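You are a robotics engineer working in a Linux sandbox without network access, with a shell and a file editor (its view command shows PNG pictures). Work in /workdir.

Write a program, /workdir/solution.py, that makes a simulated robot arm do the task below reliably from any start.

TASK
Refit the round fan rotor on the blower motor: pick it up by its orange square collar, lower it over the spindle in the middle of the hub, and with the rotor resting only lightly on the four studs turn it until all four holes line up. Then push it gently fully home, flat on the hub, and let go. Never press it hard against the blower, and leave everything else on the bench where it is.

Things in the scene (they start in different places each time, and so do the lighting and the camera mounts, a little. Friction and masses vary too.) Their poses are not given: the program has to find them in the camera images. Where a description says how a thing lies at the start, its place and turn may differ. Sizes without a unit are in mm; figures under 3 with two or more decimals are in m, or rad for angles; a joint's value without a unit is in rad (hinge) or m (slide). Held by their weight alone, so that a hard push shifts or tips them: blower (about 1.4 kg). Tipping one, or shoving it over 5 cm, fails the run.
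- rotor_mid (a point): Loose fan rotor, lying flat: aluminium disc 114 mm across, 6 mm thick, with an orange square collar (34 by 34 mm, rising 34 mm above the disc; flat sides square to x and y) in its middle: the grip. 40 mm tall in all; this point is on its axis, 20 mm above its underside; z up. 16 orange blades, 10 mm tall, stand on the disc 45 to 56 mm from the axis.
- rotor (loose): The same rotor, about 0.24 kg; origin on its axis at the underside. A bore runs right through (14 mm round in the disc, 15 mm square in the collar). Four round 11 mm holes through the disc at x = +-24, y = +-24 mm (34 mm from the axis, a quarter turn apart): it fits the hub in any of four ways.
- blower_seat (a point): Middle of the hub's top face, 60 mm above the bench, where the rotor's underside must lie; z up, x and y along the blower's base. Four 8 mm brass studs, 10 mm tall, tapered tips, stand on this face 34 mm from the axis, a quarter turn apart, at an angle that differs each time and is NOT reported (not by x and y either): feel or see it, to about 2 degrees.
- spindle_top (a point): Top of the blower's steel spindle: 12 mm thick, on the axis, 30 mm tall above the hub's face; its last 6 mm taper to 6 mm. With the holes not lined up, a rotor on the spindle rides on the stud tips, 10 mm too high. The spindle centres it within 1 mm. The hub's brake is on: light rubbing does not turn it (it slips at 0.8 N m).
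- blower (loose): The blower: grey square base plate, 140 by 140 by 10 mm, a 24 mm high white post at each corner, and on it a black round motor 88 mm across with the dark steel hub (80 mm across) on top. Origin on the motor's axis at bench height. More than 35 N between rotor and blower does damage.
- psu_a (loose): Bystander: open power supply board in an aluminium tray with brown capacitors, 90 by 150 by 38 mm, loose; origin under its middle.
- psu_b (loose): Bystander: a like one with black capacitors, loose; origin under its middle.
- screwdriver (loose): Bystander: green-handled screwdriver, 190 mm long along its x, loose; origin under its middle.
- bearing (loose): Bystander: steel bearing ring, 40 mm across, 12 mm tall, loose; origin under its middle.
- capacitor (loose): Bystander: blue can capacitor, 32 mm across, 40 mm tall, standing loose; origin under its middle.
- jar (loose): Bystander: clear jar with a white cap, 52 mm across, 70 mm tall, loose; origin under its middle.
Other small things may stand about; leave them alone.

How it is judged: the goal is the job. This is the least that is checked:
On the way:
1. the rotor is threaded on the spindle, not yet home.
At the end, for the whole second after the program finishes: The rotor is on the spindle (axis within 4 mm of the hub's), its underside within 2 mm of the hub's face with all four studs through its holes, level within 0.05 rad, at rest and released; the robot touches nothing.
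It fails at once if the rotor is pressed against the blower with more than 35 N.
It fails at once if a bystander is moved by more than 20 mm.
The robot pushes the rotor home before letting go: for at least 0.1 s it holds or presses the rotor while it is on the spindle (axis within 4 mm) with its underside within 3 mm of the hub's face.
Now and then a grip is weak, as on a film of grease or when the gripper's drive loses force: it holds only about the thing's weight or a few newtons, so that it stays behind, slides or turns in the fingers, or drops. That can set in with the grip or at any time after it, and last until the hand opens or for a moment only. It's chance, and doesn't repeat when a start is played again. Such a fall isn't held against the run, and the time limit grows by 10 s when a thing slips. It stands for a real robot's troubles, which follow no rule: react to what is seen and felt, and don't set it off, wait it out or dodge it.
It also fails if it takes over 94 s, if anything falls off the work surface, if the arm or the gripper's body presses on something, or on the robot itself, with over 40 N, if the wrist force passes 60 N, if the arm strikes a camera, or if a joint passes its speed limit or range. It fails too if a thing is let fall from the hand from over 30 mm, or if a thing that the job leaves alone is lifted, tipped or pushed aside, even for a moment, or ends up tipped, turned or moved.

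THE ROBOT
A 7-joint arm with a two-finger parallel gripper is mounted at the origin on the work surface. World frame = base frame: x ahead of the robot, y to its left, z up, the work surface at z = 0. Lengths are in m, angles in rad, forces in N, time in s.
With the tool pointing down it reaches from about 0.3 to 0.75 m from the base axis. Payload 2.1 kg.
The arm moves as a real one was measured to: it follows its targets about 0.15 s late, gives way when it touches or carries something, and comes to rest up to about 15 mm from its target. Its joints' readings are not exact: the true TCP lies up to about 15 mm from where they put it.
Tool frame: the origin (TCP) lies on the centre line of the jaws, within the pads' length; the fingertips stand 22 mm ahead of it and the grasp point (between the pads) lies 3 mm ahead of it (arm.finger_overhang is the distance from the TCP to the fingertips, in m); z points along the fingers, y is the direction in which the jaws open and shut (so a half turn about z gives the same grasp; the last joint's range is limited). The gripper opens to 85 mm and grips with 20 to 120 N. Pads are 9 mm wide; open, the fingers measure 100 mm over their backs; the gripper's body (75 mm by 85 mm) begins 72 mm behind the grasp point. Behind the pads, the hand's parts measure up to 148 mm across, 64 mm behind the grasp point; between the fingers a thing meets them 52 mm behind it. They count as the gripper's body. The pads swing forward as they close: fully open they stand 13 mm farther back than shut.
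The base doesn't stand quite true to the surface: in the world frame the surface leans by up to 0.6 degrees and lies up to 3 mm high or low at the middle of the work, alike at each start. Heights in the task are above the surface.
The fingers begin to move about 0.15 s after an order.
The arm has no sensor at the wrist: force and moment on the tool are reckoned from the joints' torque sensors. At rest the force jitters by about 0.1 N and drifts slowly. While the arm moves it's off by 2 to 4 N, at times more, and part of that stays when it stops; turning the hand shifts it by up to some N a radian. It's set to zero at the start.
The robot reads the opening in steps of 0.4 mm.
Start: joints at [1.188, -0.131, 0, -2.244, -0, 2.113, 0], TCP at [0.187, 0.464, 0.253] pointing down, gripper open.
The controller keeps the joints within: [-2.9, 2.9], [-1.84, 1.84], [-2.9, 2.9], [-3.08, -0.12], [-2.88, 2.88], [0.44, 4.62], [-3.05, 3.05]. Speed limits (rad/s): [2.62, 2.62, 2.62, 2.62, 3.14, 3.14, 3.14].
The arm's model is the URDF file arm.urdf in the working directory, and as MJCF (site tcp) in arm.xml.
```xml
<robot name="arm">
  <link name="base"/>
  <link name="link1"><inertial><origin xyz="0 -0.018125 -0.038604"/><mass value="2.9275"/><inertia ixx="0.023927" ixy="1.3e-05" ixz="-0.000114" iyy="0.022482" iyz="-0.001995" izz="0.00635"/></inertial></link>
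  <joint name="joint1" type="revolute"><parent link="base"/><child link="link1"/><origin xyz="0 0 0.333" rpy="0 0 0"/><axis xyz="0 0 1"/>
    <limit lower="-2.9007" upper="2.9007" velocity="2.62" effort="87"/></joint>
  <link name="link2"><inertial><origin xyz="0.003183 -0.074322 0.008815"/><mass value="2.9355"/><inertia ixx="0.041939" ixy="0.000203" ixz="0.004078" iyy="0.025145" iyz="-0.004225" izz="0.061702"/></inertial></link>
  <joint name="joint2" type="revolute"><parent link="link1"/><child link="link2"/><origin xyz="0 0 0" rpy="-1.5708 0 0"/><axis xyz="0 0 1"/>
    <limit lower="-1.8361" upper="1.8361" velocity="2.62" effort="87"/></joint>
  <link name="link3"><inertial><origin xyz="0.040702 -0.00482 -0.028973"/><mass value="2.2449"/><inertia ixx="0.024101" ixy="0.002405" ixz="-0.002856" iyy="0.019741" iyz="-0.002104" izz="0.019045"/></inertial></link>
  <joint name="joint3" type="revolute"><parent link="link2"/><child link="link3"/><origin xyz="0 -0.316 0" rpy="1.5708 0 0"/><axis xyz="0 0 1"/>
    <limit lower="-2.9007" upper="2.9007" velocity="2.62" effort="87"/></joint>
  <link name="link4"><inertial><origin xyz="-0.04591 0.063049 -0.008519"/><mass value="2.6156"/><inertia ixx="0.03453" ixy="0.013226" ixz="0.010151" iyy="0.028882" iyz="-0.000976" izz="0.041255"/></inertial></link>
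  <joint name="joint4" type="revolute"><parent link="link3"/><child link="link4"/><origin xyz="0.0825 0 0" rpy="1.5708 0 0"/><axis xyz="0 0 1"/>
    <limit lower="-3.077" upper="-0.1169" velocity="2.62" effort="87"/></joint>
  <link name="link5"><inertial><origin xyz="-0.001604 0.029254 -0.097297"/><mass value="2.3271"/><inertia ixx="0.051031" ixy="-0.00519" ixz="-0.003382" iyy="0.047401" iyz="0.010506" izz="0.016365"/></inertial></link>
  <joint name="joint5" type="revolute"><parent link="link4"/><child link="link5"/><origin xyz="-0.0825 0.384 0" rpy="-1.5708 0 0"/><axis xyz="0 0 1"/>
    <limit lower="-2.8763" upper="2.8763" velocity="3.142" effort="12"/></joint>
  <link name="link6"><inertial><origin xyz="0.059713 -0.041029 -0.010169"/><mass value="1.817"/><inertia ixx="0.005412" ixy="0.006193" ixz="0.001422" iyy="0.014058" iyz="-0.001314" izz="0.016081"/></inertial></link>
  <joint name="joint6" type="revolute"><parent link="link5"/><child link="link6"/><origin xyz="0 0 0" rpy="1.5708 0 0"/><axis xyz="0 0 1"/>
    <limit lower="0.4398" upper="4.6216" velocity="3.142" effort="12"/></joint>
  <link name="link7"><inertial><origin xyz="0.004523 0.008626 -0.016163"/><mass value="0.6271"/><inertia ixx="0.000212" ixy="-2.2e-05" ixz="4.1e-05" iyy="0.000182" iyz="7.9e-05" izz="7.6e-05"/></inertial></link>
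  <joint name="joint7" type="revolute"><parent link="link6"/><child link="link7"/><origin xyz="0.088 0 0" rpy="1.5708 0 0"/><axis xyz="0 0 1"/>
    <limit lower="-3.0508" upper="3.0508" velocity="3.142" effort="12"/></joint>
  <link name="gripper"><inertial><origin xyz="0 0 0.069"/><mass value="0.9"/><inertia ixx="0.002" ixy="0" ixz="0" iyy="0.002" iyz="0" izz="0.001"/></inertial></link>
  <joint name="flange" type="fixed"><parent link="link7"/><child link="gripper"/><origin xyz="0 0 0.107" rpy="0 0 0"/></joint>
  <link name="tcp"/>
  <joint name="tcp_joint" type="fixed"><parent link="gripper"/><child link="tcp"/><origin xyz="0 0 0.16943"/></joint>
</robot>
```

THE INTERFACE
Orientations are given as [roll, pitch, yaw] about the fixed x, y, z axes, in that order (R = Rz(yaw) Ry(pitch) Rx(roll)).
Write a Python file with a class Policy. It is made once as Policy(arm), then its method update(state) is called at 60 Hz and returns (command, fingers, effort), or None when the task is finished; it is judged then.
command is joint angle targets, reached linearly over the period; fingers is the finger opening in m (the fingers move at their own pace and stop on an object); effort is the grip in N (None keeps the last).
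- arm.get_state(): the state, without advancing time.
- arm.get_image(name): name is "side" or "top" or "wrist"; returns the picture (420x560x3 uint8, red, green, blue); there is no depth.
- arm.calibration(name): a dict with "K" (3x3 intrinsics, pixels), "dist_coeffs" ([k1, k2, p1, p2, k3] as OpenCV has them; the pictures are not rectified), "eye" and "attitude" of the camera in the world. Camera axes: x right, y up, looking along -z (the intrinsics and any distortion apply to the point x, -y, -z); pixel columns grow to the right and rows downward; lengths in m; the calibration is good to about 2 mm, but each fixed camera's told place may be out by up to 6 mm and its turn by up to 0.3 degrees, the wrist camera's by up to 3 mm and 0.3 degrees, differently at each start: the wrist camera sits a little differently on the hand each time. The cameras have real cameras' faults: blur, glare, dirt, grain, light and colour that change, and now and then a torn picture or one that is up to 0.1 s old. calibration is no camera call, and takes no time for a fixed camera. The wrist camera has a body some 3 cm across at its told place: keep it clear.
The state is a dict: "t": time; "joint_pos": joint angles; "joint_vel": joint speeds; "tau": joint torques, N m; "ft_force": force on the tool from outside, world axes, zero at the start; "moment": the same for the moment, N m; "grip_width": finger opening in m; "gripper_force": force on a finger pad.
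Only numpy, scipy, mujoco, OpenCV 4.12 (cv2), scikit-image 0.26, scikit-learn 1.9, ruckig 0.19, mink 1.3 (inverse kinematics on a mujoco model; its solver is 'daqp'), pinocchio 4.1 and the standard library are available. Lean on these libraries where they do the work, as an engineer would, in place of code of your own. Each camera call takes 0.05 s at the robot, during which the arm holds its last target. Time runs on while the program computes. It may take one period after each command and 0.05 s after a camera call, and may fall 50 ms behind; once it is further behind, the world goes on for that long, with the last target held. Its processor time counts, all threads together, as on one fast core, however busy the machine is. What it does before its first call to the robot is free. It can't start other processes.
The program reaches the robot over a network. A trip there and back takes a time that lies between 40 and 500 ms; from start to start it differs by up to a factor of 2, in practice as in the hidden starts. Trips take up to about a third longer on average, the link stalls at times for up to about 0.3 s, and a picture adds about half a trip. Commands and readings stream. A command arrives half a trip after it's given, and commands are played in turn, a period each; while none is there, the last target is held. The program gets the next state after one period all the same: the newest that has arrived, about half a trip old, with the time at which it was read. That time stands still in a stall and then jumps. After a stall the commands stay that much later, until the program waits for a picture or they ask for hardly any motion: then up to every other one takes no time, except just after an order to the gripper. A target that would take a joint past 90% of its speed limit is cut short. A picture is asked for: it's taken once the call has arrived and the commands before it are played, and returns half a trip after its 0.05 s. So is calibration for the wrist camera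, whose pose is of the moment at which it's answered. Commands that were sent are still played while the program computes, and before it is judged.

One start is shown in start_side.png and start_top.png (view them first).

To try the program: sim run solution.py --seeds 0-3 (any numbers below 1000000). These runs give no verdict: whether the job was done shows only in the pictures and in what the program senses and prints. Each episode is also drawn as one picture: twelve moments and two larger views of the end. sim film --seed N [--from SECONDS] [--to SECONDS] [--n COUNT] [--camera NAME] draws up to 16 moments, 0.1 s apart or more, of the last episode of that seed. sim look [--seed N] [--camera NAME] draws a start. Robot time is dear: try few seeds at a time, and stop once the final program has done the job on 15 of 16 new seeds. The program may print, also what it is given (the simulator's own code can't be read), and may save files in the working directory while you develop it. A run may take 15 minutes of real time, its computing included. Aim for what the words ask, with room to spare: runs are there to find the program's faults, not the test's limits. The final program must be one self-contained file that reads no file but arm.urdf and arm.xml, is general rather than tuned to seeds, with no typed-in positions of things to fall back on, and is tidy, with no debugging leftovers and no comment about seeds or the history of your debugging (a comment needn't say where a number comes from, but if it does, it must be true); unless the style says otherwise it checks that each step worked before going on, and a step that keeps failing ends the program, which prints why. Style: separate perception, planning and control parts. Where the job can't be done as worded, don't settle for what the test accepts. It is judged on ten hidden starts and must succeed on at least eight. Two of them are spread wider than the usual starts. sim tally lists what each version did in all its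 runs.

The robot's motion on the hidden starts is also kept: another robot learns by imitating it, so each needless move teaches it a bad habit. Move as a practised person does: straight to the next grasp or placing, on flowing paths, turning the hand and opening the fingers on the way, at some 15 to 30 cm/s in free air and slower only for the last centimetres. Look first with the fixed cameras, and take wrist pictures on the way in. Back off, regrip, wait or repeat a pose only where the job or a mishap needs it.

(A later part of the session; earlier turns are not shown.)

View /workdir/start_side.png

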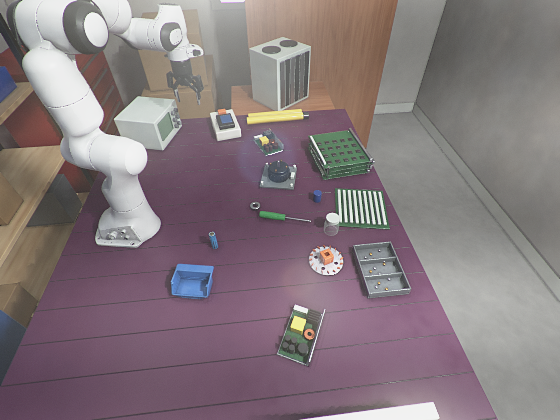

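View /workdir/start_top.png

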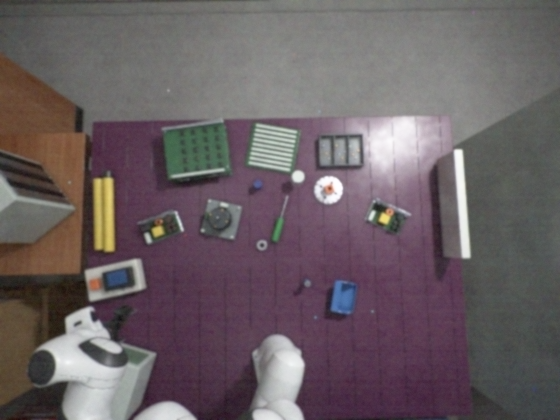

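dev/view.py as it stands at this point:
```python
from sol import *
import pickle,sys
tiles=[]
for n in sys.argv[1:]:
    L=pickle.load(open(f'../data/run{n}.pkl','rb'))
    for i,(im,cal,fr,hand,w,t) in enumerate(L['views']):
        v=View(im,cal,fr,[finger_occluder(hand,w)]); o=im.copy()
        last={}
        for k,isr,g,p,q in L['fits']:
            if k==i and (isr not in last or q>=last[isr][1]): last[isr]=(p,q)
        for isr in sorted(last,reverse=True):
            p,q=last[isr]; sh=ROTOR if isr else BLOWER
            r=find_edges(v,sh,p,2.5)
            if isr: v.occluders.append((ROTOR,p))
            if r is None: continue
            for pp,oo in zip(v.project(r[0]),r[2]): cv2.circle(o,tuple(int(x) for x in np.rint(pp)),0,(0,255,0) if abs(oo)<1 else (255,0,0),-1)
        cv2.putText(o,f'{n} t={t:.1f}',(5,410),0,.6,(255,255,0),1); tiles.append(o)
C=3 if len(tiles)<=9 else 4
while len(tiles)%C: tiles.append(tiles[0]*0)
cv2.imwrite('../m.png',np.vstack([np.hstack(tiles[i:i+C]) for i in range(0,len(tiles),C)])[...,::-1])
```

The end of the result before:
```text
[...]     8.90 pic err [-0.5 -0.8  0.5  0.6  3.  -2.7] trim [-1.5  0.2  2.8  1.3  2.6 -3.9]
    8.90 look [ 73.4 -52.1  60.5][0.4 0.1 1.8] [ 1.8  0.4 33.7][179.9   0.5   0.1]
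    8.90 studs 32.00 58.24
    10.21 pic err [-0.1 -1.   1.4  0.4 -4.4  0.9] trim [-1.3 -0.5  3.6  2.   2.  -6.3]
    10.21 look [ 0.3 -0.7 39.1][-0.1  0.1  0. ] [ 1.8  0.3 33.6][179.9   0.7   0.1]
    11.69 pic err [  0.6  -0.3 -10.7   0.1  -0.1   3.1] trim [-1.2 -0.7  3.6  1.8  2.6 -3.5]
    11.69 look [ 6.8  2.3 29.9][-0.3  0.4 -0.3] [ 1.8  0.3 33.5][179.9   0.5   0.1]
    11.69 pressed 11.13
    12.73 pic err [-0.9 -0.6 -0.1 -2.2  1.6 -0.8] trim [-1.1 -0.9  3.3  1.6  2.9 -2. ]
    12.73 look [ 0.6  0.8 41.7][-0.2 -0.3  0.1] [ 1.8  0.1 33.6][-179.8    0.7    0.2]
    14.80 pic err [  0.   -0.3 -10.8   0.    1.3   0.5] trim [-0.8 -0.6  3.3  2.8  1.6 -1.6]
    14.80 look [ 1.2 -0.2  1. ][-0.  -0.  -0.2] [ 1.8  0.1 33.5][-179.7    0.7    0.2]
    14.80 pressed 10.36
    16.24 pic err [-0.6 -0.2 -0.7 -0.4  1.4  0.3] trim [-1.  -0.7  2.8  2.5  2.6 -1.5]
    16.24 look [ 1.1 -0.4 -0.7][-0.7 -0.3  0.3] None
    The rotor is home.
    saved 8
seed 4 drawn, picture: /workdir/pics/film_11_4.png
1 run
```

```bash
cd /workdir; cat > dev/faultC.py <<'E'
_P2 = Policy
class Policy(_P2):
    t0 = None
    def update(self, st):
        r = super().update(st)
        if r and self.t0 is None and self.grip is not None and TRIG(self): self.t0 = st['t']; self.note('DROP', self.rotor)
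        if r and self.t0 is not None and st['t'] < self.t0 + DUR: r = (r[0], 0.040, r[2])
        return r
E
(cat trial.py dev/faultC.py; echo 'TRIG=lambda s: True; DUR=0.6') > trialC.py; (cat trial.py dev/faultC.py; echo 'TRIG=lambda s: abs(s.rotor[1,3])>0 and np.hypot(*(s.rotor-s.blower)[:2,3])<0.38 and s.rotor[2,3]>.1; DUR=0.35') > trialD.py; sim run trialC.py --seeds 5 | grep -v '     fit';  sim run trialD.py --seeds 4 | grep -v '     fit'
```

```text
seed 5: ran (20.43 s, 0.3 s of it while the program computed)
  peaks (forces smoothed over 0.04 s; joint_speed as a share of its limit): {'wrist_N': 9.85, 'joint_speed': 0.31}
  printed:
    0.05 mount [ -72.3    3.6 -149.6][-15.  -0. -90.]
    0.05 survey [ 501.  -225.5    0. ][ 0.   0.  33.8] [474.3 198.3   0. ][  0.    0.  -22.5] 2.00
    4.42 pic err [-1.7  0.5  1.7  1.4  3.2 -0.8] trim [-0.6  0.2  1.3  0.6  0.   0.2]
    5.80 DROP [ 507.7 -233.1    6.1][ -0.5  -0.9 -57.7]
    Trying again: the rotor slipped out of the fingers.
    8.06 mount [ -72.3    3.6 -149.6][-15.  -0. -90.]
    8.06 recover [ 500.2 -223.7    0. ][ 0.   0.  33.8] 0.69 [ 506.6 -192.1  129.2][ -0.4  -1.  -58.7]
    10.01 pic err [-0.5 -0.   0.3 -1.3  0.8 -2.7] trim [-1.3  0.6  2.5  3.8  0.4 -0.2]
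    14.22 pic err [ 0.8 -0.5 -0.9  2.5 -1.7  2.9] trim [-0.8  0.8  2.8  2.   0.4 -6.2]
    14.22 look [ 80.3 -36.8  61.7][-0.1 -0.1 -1.6] [ 3.4 -0.2 35.7][179.9   0.6   0.3]
    14.22 studs 89.50 57.45
    15.62 pic err [-0.6 -0.1 -0.1  1.8  0.5  0.2] trim [-0.3  0.3  2.8  3.7 -0.1 -5.6]
    15.62 look [ 1.7  0.3 40.7][-0.  -0.1  0. ] [ 3.3 -0.2 35.7][179.8   0.6   0.4]
    17.68 pic err [ -0.1  -0.3 -10.3   0.3   1.2  -1.5] trim [-0.5  0.6  2.8  4.5 -0.6 -6.3]
    17.68 look [1.1 0.6 0. ][ 0.  -0.   0.3] [ 3.3 -0.2 35.8][179.8   0.7   0.1]
    17.68 pressed 11.20
    19.09 pic err [-0.2 -0.  -0.4 -0.4  1.   0.2] trim [-0.7  0.5  2.4  4.1  0.3 -6.4]
    19.09 look [ 0.7  0.5 -0. ][0.1 0.2 0.3] None
    The rotor is home.
    saved 9
seed 5 drawn, picture: /workdir/pics/film_12_5.png
1 run
seed 4: ran (21.07 s, 0.33 s of it while the program computed)
  peaks (forces smoothed over 0.04 s; joint_speed as a share of its limit): {'wrist_N': 7.49, 'joint_speed': 0.45}
  printed:
    0.06 mount [ -72.3    3.6 -149.6][-15.  -0. -90.]
    0.06 survey [ 524.3 -272.     0. ][  0.    0.  -33.8] [508. 271.   0.][0. 0. 0.] 29.00
    4.64 pic err [-2.4  0.7  2.   0.6  1.7  3.8] trim [-0.1 -0.1  0.8  0.7  0.2 -1.8]
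    7.42 DROP [ 546.3 -114.7  123.5][ -1.3  -0.4 -30.1]
    Trying again: the rotor slipped out of the fingers.
    9.47 mount [ -72.3    3.6 -149.6][-15.  -0. -90.]
    9.47 recover [591.1  44.1   0. ][  0.   0. -45.] 0.76 [564.5  91.1 128.6][ -0.2  -0.6 -20.6]
    11.40 pic err [ 0.5  1.   0.8  3.1 -4.3  1.7] trim [-2.1  0.1  2.6  3.8  2.4 -2.2]
    14.95 pic err [-1.  -1.7  0.7  1.3 -1.7  9.5] trim [ -1.3   1.3   3.3   3.8   2.7 -15.1]
    14.95 look [ 71.7 -51.6  58.3][-0.4 -0.1  1.8] [ 3.1  0.3 36.9][-179.4    0.9    0. ]
    14.95 studs 32.50 58.07
    16.27 pic err [-0.3 -1.4  0.7  0.1 -1.5  6.5] trim [ -1.3   0.4   4.    4.4   1.2 -10.3]
    16.27 look [ 0.6 -0.2 39.9][ 0.1 -0.1 -0.3] [ 3.2  0.3 36.8][-179.5    1.2    0. ]
    18.25 pic err [ -0.1  -0.2 -10.   -0.2   1.9   5.1] trim [-1.3  0.7  4.   4.5  1.5 -6.8]
    18.25 look [ 1.3 -0.3  1. ][-0.1 -0.1 -0.4] [ 3.1  0.2 36.9][-179.4    1.1    0.1]
    18.25 pressed 11.22
    19.65 pic err [-0.4 -0.6 -1.4 -1.9  1.5 -0.1] trim [-1.5  0.5  3.6  3.9  2.6 -6.2]
    19.65 look [ 1.1 -0.3 -0. ][-0.4 -0.5 -0. ] None
    The rotor is home.
    saved 10
seed 4 drawn, picture: /workdir/pics/film_13_4.png
1 run
```

```bash
cd /workdir/dev; python3 view.py 9 10; cd ..; sim film --seed 4 --from 7.3 --to 12.5 --n 12
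```

View /workdir/m.png

View /workdir/pics/film_13_4.png

```text
picture: /workdir/pics/part_0_4.png
```

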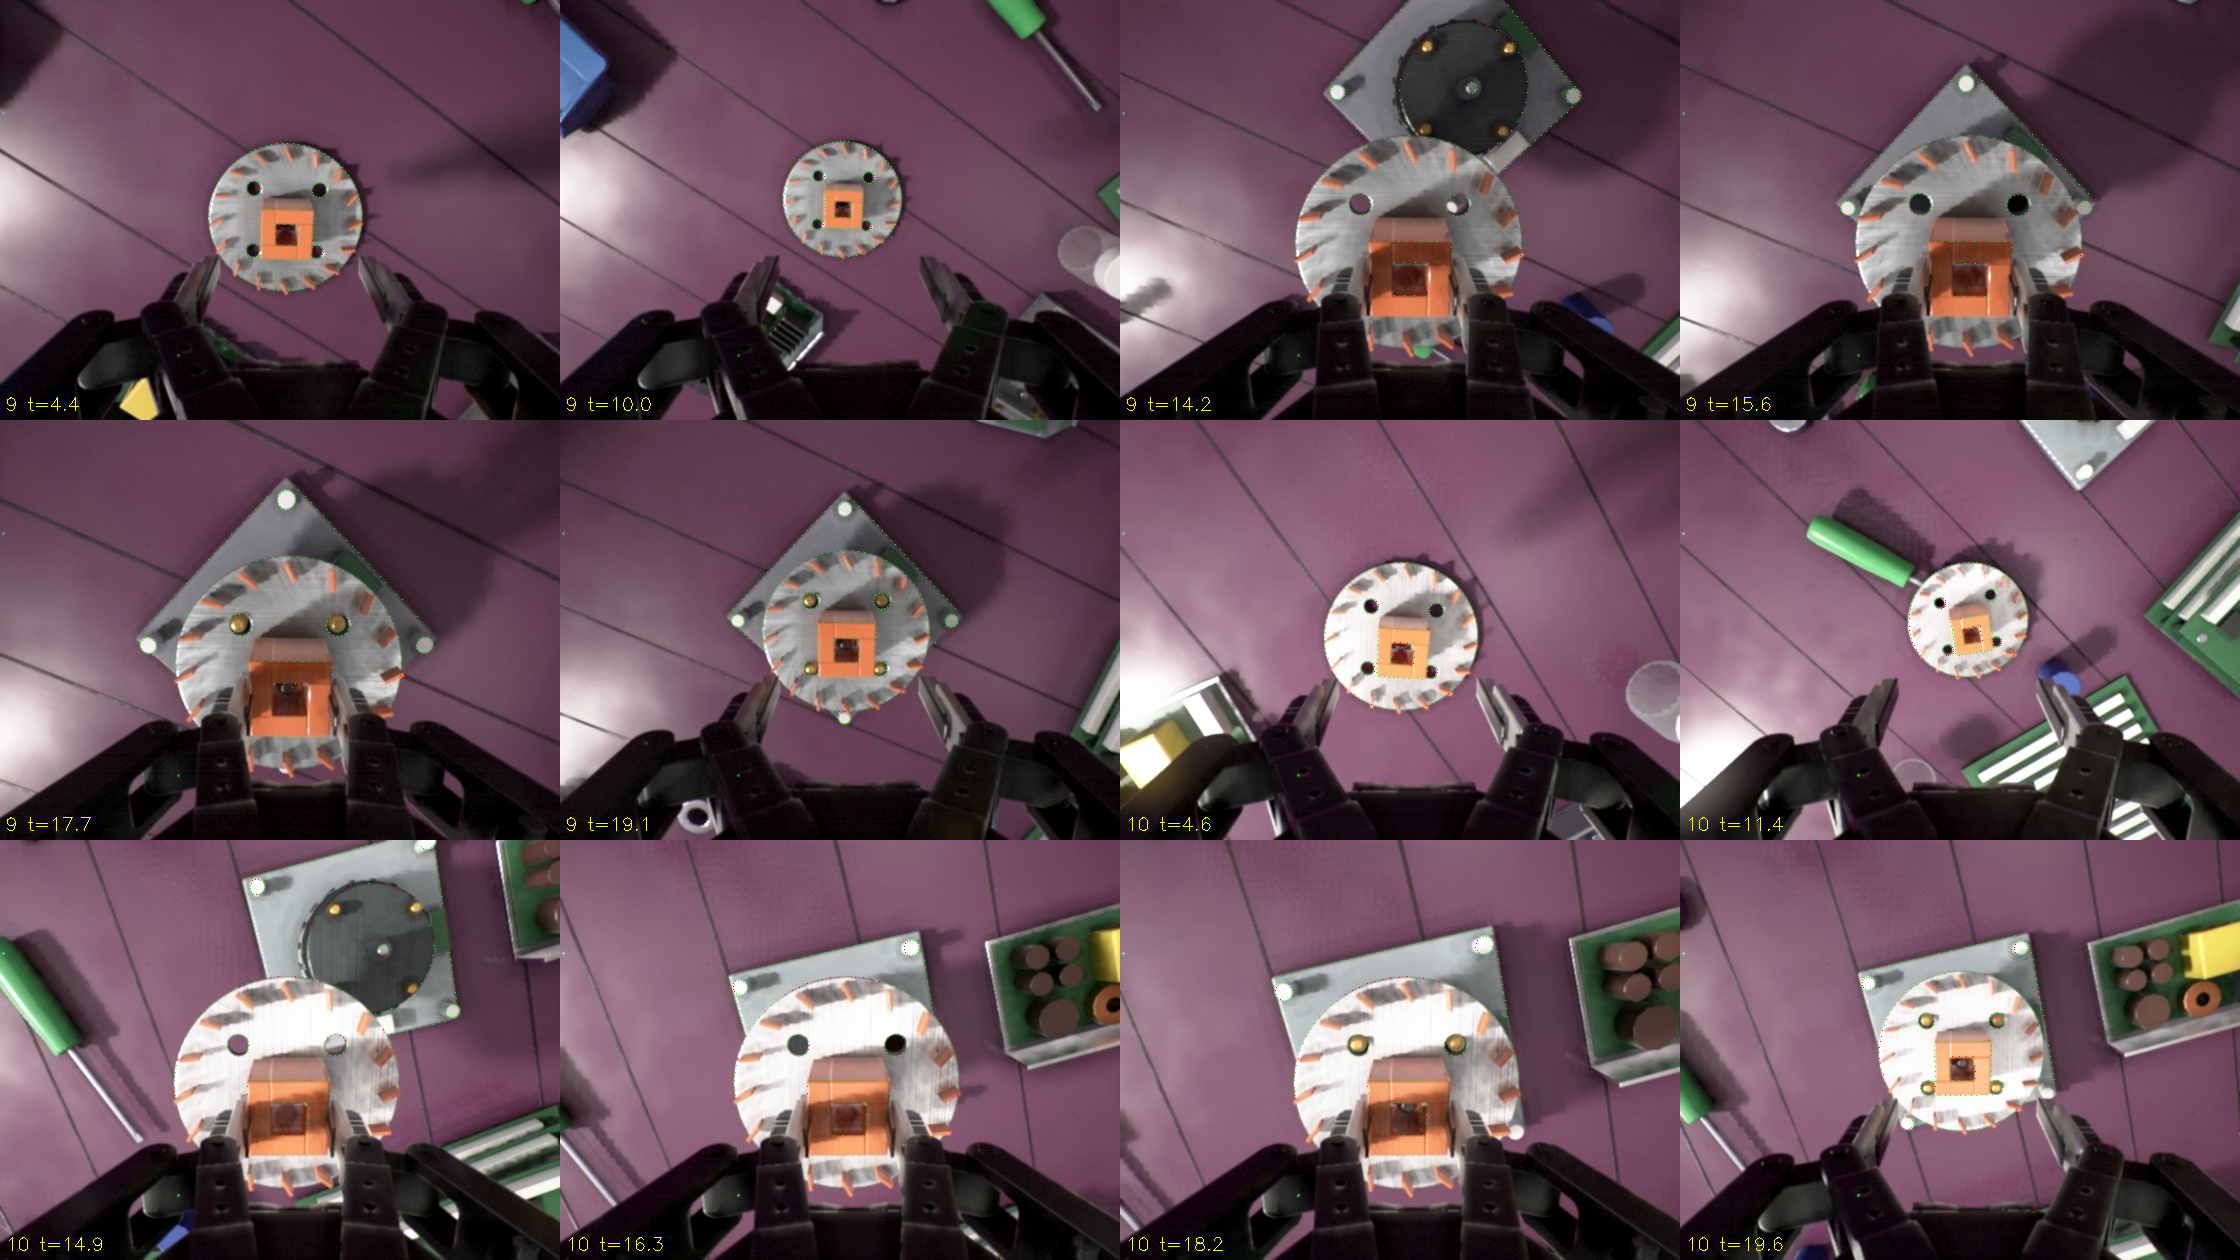

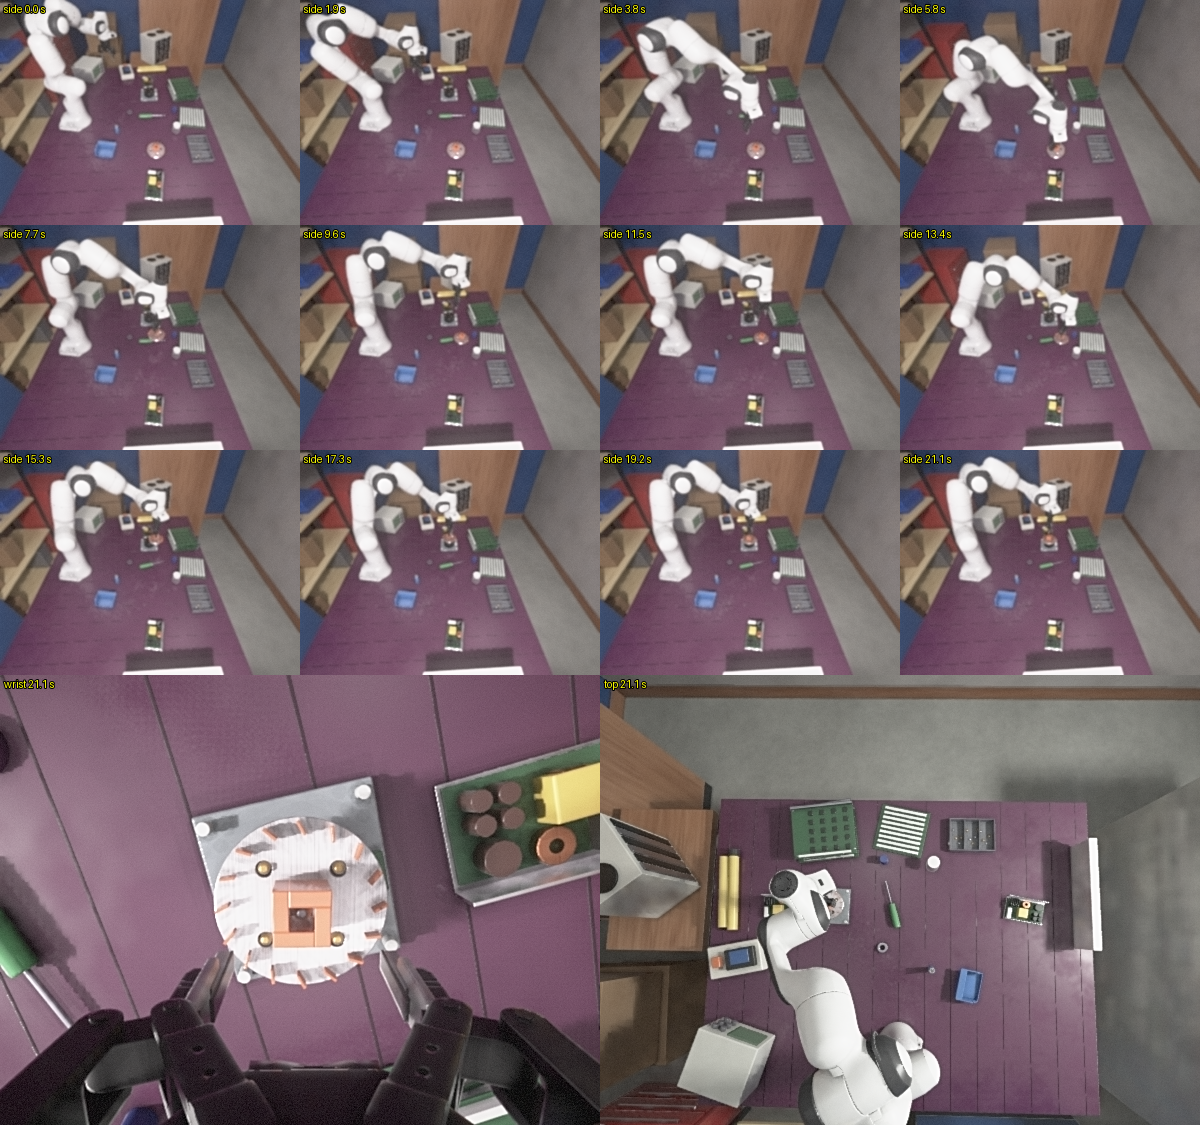

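```bash
cd /workdir; (cat trial.py dev/faultC.py; echo 'TRIG=lambda s: np.hypot(*(s.rotor-s.blower)[:2,3])<0.075 and s.rotor[2,3]>.1; DUR=0.35') > trialC.py; (cat trial.py dev/faultC.py; echo 'TRIG=lambda s: np.hypot(*(s.rotor-s.blower)[:2,3])<0.13 and s.rotor[2,3]>.1; DUR=0.35') > trialD.py; (cat trial.py dev/faultC.py dev/faultA.py; echo 'ERR=-5.5; TRIG=lambda s: np.hypot(*(s.rotor-s.blower)[:2,3])<0.01 and s.rotor_height()<.034; DUR=0.35') > trialB.py; sim run trialC.py --seeds 7 | cut -c1-150| grep -v 'pic err' ;  sim run trialD.py --seeds 8 | grep -v 'pic err'; sim run trialB.py --seeds 12 | grep -v '     fit'; cd dev; python3 view.py 11 12 13
```

View /workdir/m.png

```text
seed 7: ran (15.96 s, 0.92 s of it while the program computed)
  peaks (forces smoothed over 0.04 s; joint_speed as a share of its limit): {'wrist_N': 7.39, 'joint_speed': 0.29}
  printed:
    0.05 mount [ -72.3    3.6 -149.6][-15.  -0. -90.]
    0.05 survey [424.6 -63.7   0. ][0. 0. 0.] [416.3 260.4   0. ][ 0.   0.  11.2] 46.50
         fit rotor [433.1 -70.8   7.2][  0.5  -1.9 -84.8] 0.95
         fit rotor [426.1 165.4 125.9][  0.2   0.6 -77.1] 0.88
         fit blower [429.4 253.6   5.9][-0.6 -0.3 14.7] 0.80
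    7.13 look [ 85.1 -27.3  59.2][-0.1  1.1 -3.3] [ 1.8  1.2 33.7][-180.    -0.7    0. ]
    7.13 studs 42.00 58.13
    7.62 DROP [425.2 180.4 123.4][  0.1   0.5 -77.1]
    Trying again: the rotor slipped out of the fingers.
    9.73 mount [ -72.3    3.6 -149.6][-15.  -0. -90.]
    9.73 recover [ 798.7 -241.7    0. ][  0.   0. -45.] 0.42 [430.4 255.6 110.5][  0.5  -0.5 -78.5]
         fit rotor [433.1 241.7  39.8][ -0.1  -6.6 -69.8] 0.40
         fit rotor [430.6 253.7  68.2][-1.5 -0.9 12.9] 0.76
         fit rotor [430.6 253.5  67.9][-1.7 -0.7 13. ] 0.91
         fit rotor [430.7 253.6  68.2][-1.6 -0.9 13. ] 0.86
         fit rotor [430.6 253.5  67.9][-1.7 -0.7 12.9] 0.91
         fit rotor [430.6 253.5  68.2][-1.7 -0.7 13. ] 0.87
         fit rotor [430.6 253.5  67.9][-1.7 -0.7 13. ] 0.91
         fit rotor [430.6 253.6  68.3][-1.7 -0.8 13. ] 0.86
         fit rotor [430.6 253.5  67.8][-1.7 -0.7 12.9] 0.91
         fit rotor [430.6 253.6  68.2][-1.7 -0.8 13. ] 0.85
         fit rotor [430.6 253.5  67.9][-1.7 -0.7 12.9] 0.91
         fit rotor [430.6 253.6  68.3][-1.7 -0.7 13. ] 0.85
         fit rotor [430.6 253.5  67.9][-1.7 -0.7 13. ] 0.91
         fit rotor [430.6 253.6  68.3][-1.7 -0.8 13. ] 0.86
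         fit rotor [430.6 253.5  67.8][-1.7 -0.7 12.9] 0.90
         fit rotor [430.6 253.5  68.2][-1.7 -0.8 13. ] 0.86
         fit rotor [430.6 253.4  67.8][-1.8 -0.7 13. ] 0.91
         fit rotor [430.6 253.5  68.2][-1.8 -0.8 13. ] 0.85
         fit rotor [430.6 253.5  67.9][-1.7 -0.7 12.9] 0.91
         fit blower [430.8 253.4   7. ][-0.6 -0.4 14.6] 0.95
         fit rotor [429.9 254.7  67.6][  0.7  -1.2 -76.9] 0.94
         fit blower [430.2 254.9   6.9][-0.6 -0.4 14.9] 0.92
    14.62 look [0.8 0.1 0.7][ 0.3 -0.6  1.2] None
    The rotor is home.
    saved 11
seed 7 drawn, picture: /workdir/pics/film_14_7.png
1 run
seed 8: ran (9.67 s, 0.61 s of it while the program computed)
  peaks (forces smoothed over 0.04 s; joint_speed as a share of its limit): {'wrist_N': 6.6, 'joint_speed': 0.25}
  printed:
    0.07 mount [ -72.3    3.6 -149.6][-15.  -0. -90.]
    0.07 survey [539.7 371.7   0. ][  0.    0.  -38.5] [ 514.2 -216.8    0. ][  0.    0.  -11.3] 48.50
         fit rotor [550.3 375.4   8.9][-1.3 -0.5 61.7] 0.89
    7.01 DROP [530.4 -86.  128.9][-0.2  0.2 79.8]
         fit rotor [ 527.7 -130.6  134.7][-1.6  1.9 81.5] 0.21
         fit rotor [ 528.2 -117.   137.5][  0.  -17.4  83.4] 0.17
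         fit rotor [ 529.7 -126.3  127.1][-6.2 11.7 79.3] 0.20
         fit rotor [ 531.8 -135.2  135.3][-16.   16.1  67.6] 0.19
         fit rotor [ 531.7 -117.1  104.2][-2.6 -3.8 89.6] 0.23
         fit rotor [ 529.1 -128.   117.7][-0.9  3.9 79.7] 0.18
         fit rotor [ 527.4 -130.7  120.8][ 0.6  8.1 80.3] 0.18
         fit rotor [ 531.5 -116.7   99.8][ -2.1 -11.2  84.5] 0.22
         fit rotor [ 525.3 -130.6  108.3][ 5.  11.5 86.8] 0.21
         fit rotor [ 522.7 -132.1  113.5][10.6 11.6 90.4] 0.35
         fit rotor [ 531.3 -116.4   97.4][ -1.3 -10.4  84.2] 0.17
         fit rotor [ 527.4 -128.3   95.8][ 8.6 13.9 85.5] 0.31
         fit rotor [ 524.4 -131.8  103.6][ 5.6 15.4 84.6] 0.32
         fit rotor [ 526.1 -127.   131.6][ 8.3  5.  88.7] 0.25
         fit rotor [ 533.1 -112.6  109.2][ 4.3 -6.9 78.6] 0.26
         fit rotor [ 528.  -125.9  125.7][ 6.5  7.8 83.1] 0.21
         fit rotor [ 529.2 -134.1  129.4][ 1.9 16.  78.9] 0.22
         fit rotor [ 530.7 -114.   108.3][  5.6 -12.   83.9] 0.24
         fit rotor [ 533.8 -125.2  125. ][-2.5  0.1 80.2] 0.28
         fit rotor [ 529.5 -133.8  129.5][ 1.6 15.6 78.4] 0.22
         fit rotor [ 531.1 -113.2   91.5][  0.4 -10.2  81.1] 0.32
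         fit rotor [ 532.6 -128.5  121.1][-0.4  0.7 77. ] 0.28
         fit rotor [ 526.9 -132.4  119.4][ 5.9 12.7 86.4] 0.20
         fit rotor [ 530.8 -115.2   95.3][  8.2 -18.7  79.5] 0.26
         fit rotor [ 530.8 -126.   102.5][-4.6  3.2 81.8] 0.22
         fit rotor [ 525.8 -132.3  102.8][ 9.1 14.9 80.9] 0.23
         fit rotor [ 524.4 -127.5  122.9][ 5.4 10.5 85.3] 0.22
         fit rotor [ 530.8 -113.9  113.5][ 6.9 -8.  79.1] 0.25
         fit rotor [ 526.6 -126.5  120.6][ 7.5 10.  85.8] 0.26
         fit rotor [ 529.  -133.8  129.6][ 2.4 15.1 78.4] 0.21
         fit rotor [ 532.  -112.8  107.6][  4.8 -14.1  81.2] 0.22
         fit rotor [ 525.3 -126.7  125.8][ 9.4  2.8 82.6] 0.21
         fit rotor [ 529.  -133.8  129.5][ 2.5 15.2 78.5] 0.21
         fit rotor [ 530.7 -114.4   81.8][ 4.6 -0.8 79.2] 0.31
         fit rotor [ 532.5 -127.9  119.5][-0.4 -0.4 77.5] 0.25
         fit rotor [ 526.7 -131.1  116.2][ 6.5 12.  84.6] 0.22
         fit rotor [ 530.7 -114.4   92.2][  8.4 -10.   80.2] 0.30
         fit rotor [ 528.8 -125.    96.2][ 5.5  3.3 86.5] 0.22
         fit rotor [ 526.5 -132.9  105.6][ 3.4 12.7 82.3] 0.22
    Giving up: the wrist camera cannot make out the rotor.
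    saved 12
seed 8 drawn, picture: /workdir/pics/film_15_8.png
1 run
seed 12: ran (13.53 s, 0.26 s of it while the program computed)
  peaks (forces smoothed over 0.04 s; joint_speed as a share of its limit): {'wrist_N': 12.56, 'joint_speed': 0.26}
  printed:
    0.06 mount [ -72.3    3.6 -149.6][-15.  -0. -90.]
    0.06 survey [348.7 304.3   0. ][  0.    0.  -22.5] [ 539.4 -316.4    0. ][ 0.   0.  11.3] 78.50
    2.58 pic err [-0.7 -1.   2.5  0.9 -1.  -3. ] trim [-0.2  0.   0.6  0.9 -0.9  0.3]
    7.49 pic err [-1.9  3.6  0.2  5.6 -0.   9. ] trim [  0.6  -2.1   2.2   0.3  -0.  -12.5]
    7.49 look [84.2 47.4 59.6][ 0.6 -0.1 -1.5] [ 0.1  0.3 34.7][180.   -0.4   0.1]
    7.49 studs 77.00 60.39
    8.90 pic err [-0.3  1.7  0.1 -4.4  0.1  5.3] trim [ 0.  -1.   2.3  1.7 -0.4 -5.7]
    8.90 look [-0.  -1.8 41.8][ 0.5 -0.1 -0.2] [-0.1  0.3 35. ][179.7  -0.5  -0.1]
    9.48 DROP [ 545.5 -331.   103.3][-0.6  0.3 44.4]
    10.68 pic err [ -0.6   0.5 -13.4  -1.3   4.3   2.8] trim [-0.3 -0.4  2.3 -1.3 -1.2 -3.6]
    10.68 look [ 0.7 -0.8 -0.1][ 0.1 -0.2  5.8] [-1.2  0.5 48.3][179.4  -0.5  -6.1]
    10.68 pressed 10.58
    12.18 pic err [-0.9  0.5  0.5  0.4  1.   0.6] trim [-0.6 -0.2  2.2 -1.8 -1.1 -3.2]
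    12.18 look [ 0.6 -0.6  0.1][-0.1  0.5  5.8] None
    The rotor is home.
    saved 13
seed 12 drawn, picture: /workdir/pics/film_16_12.png
1 run
```

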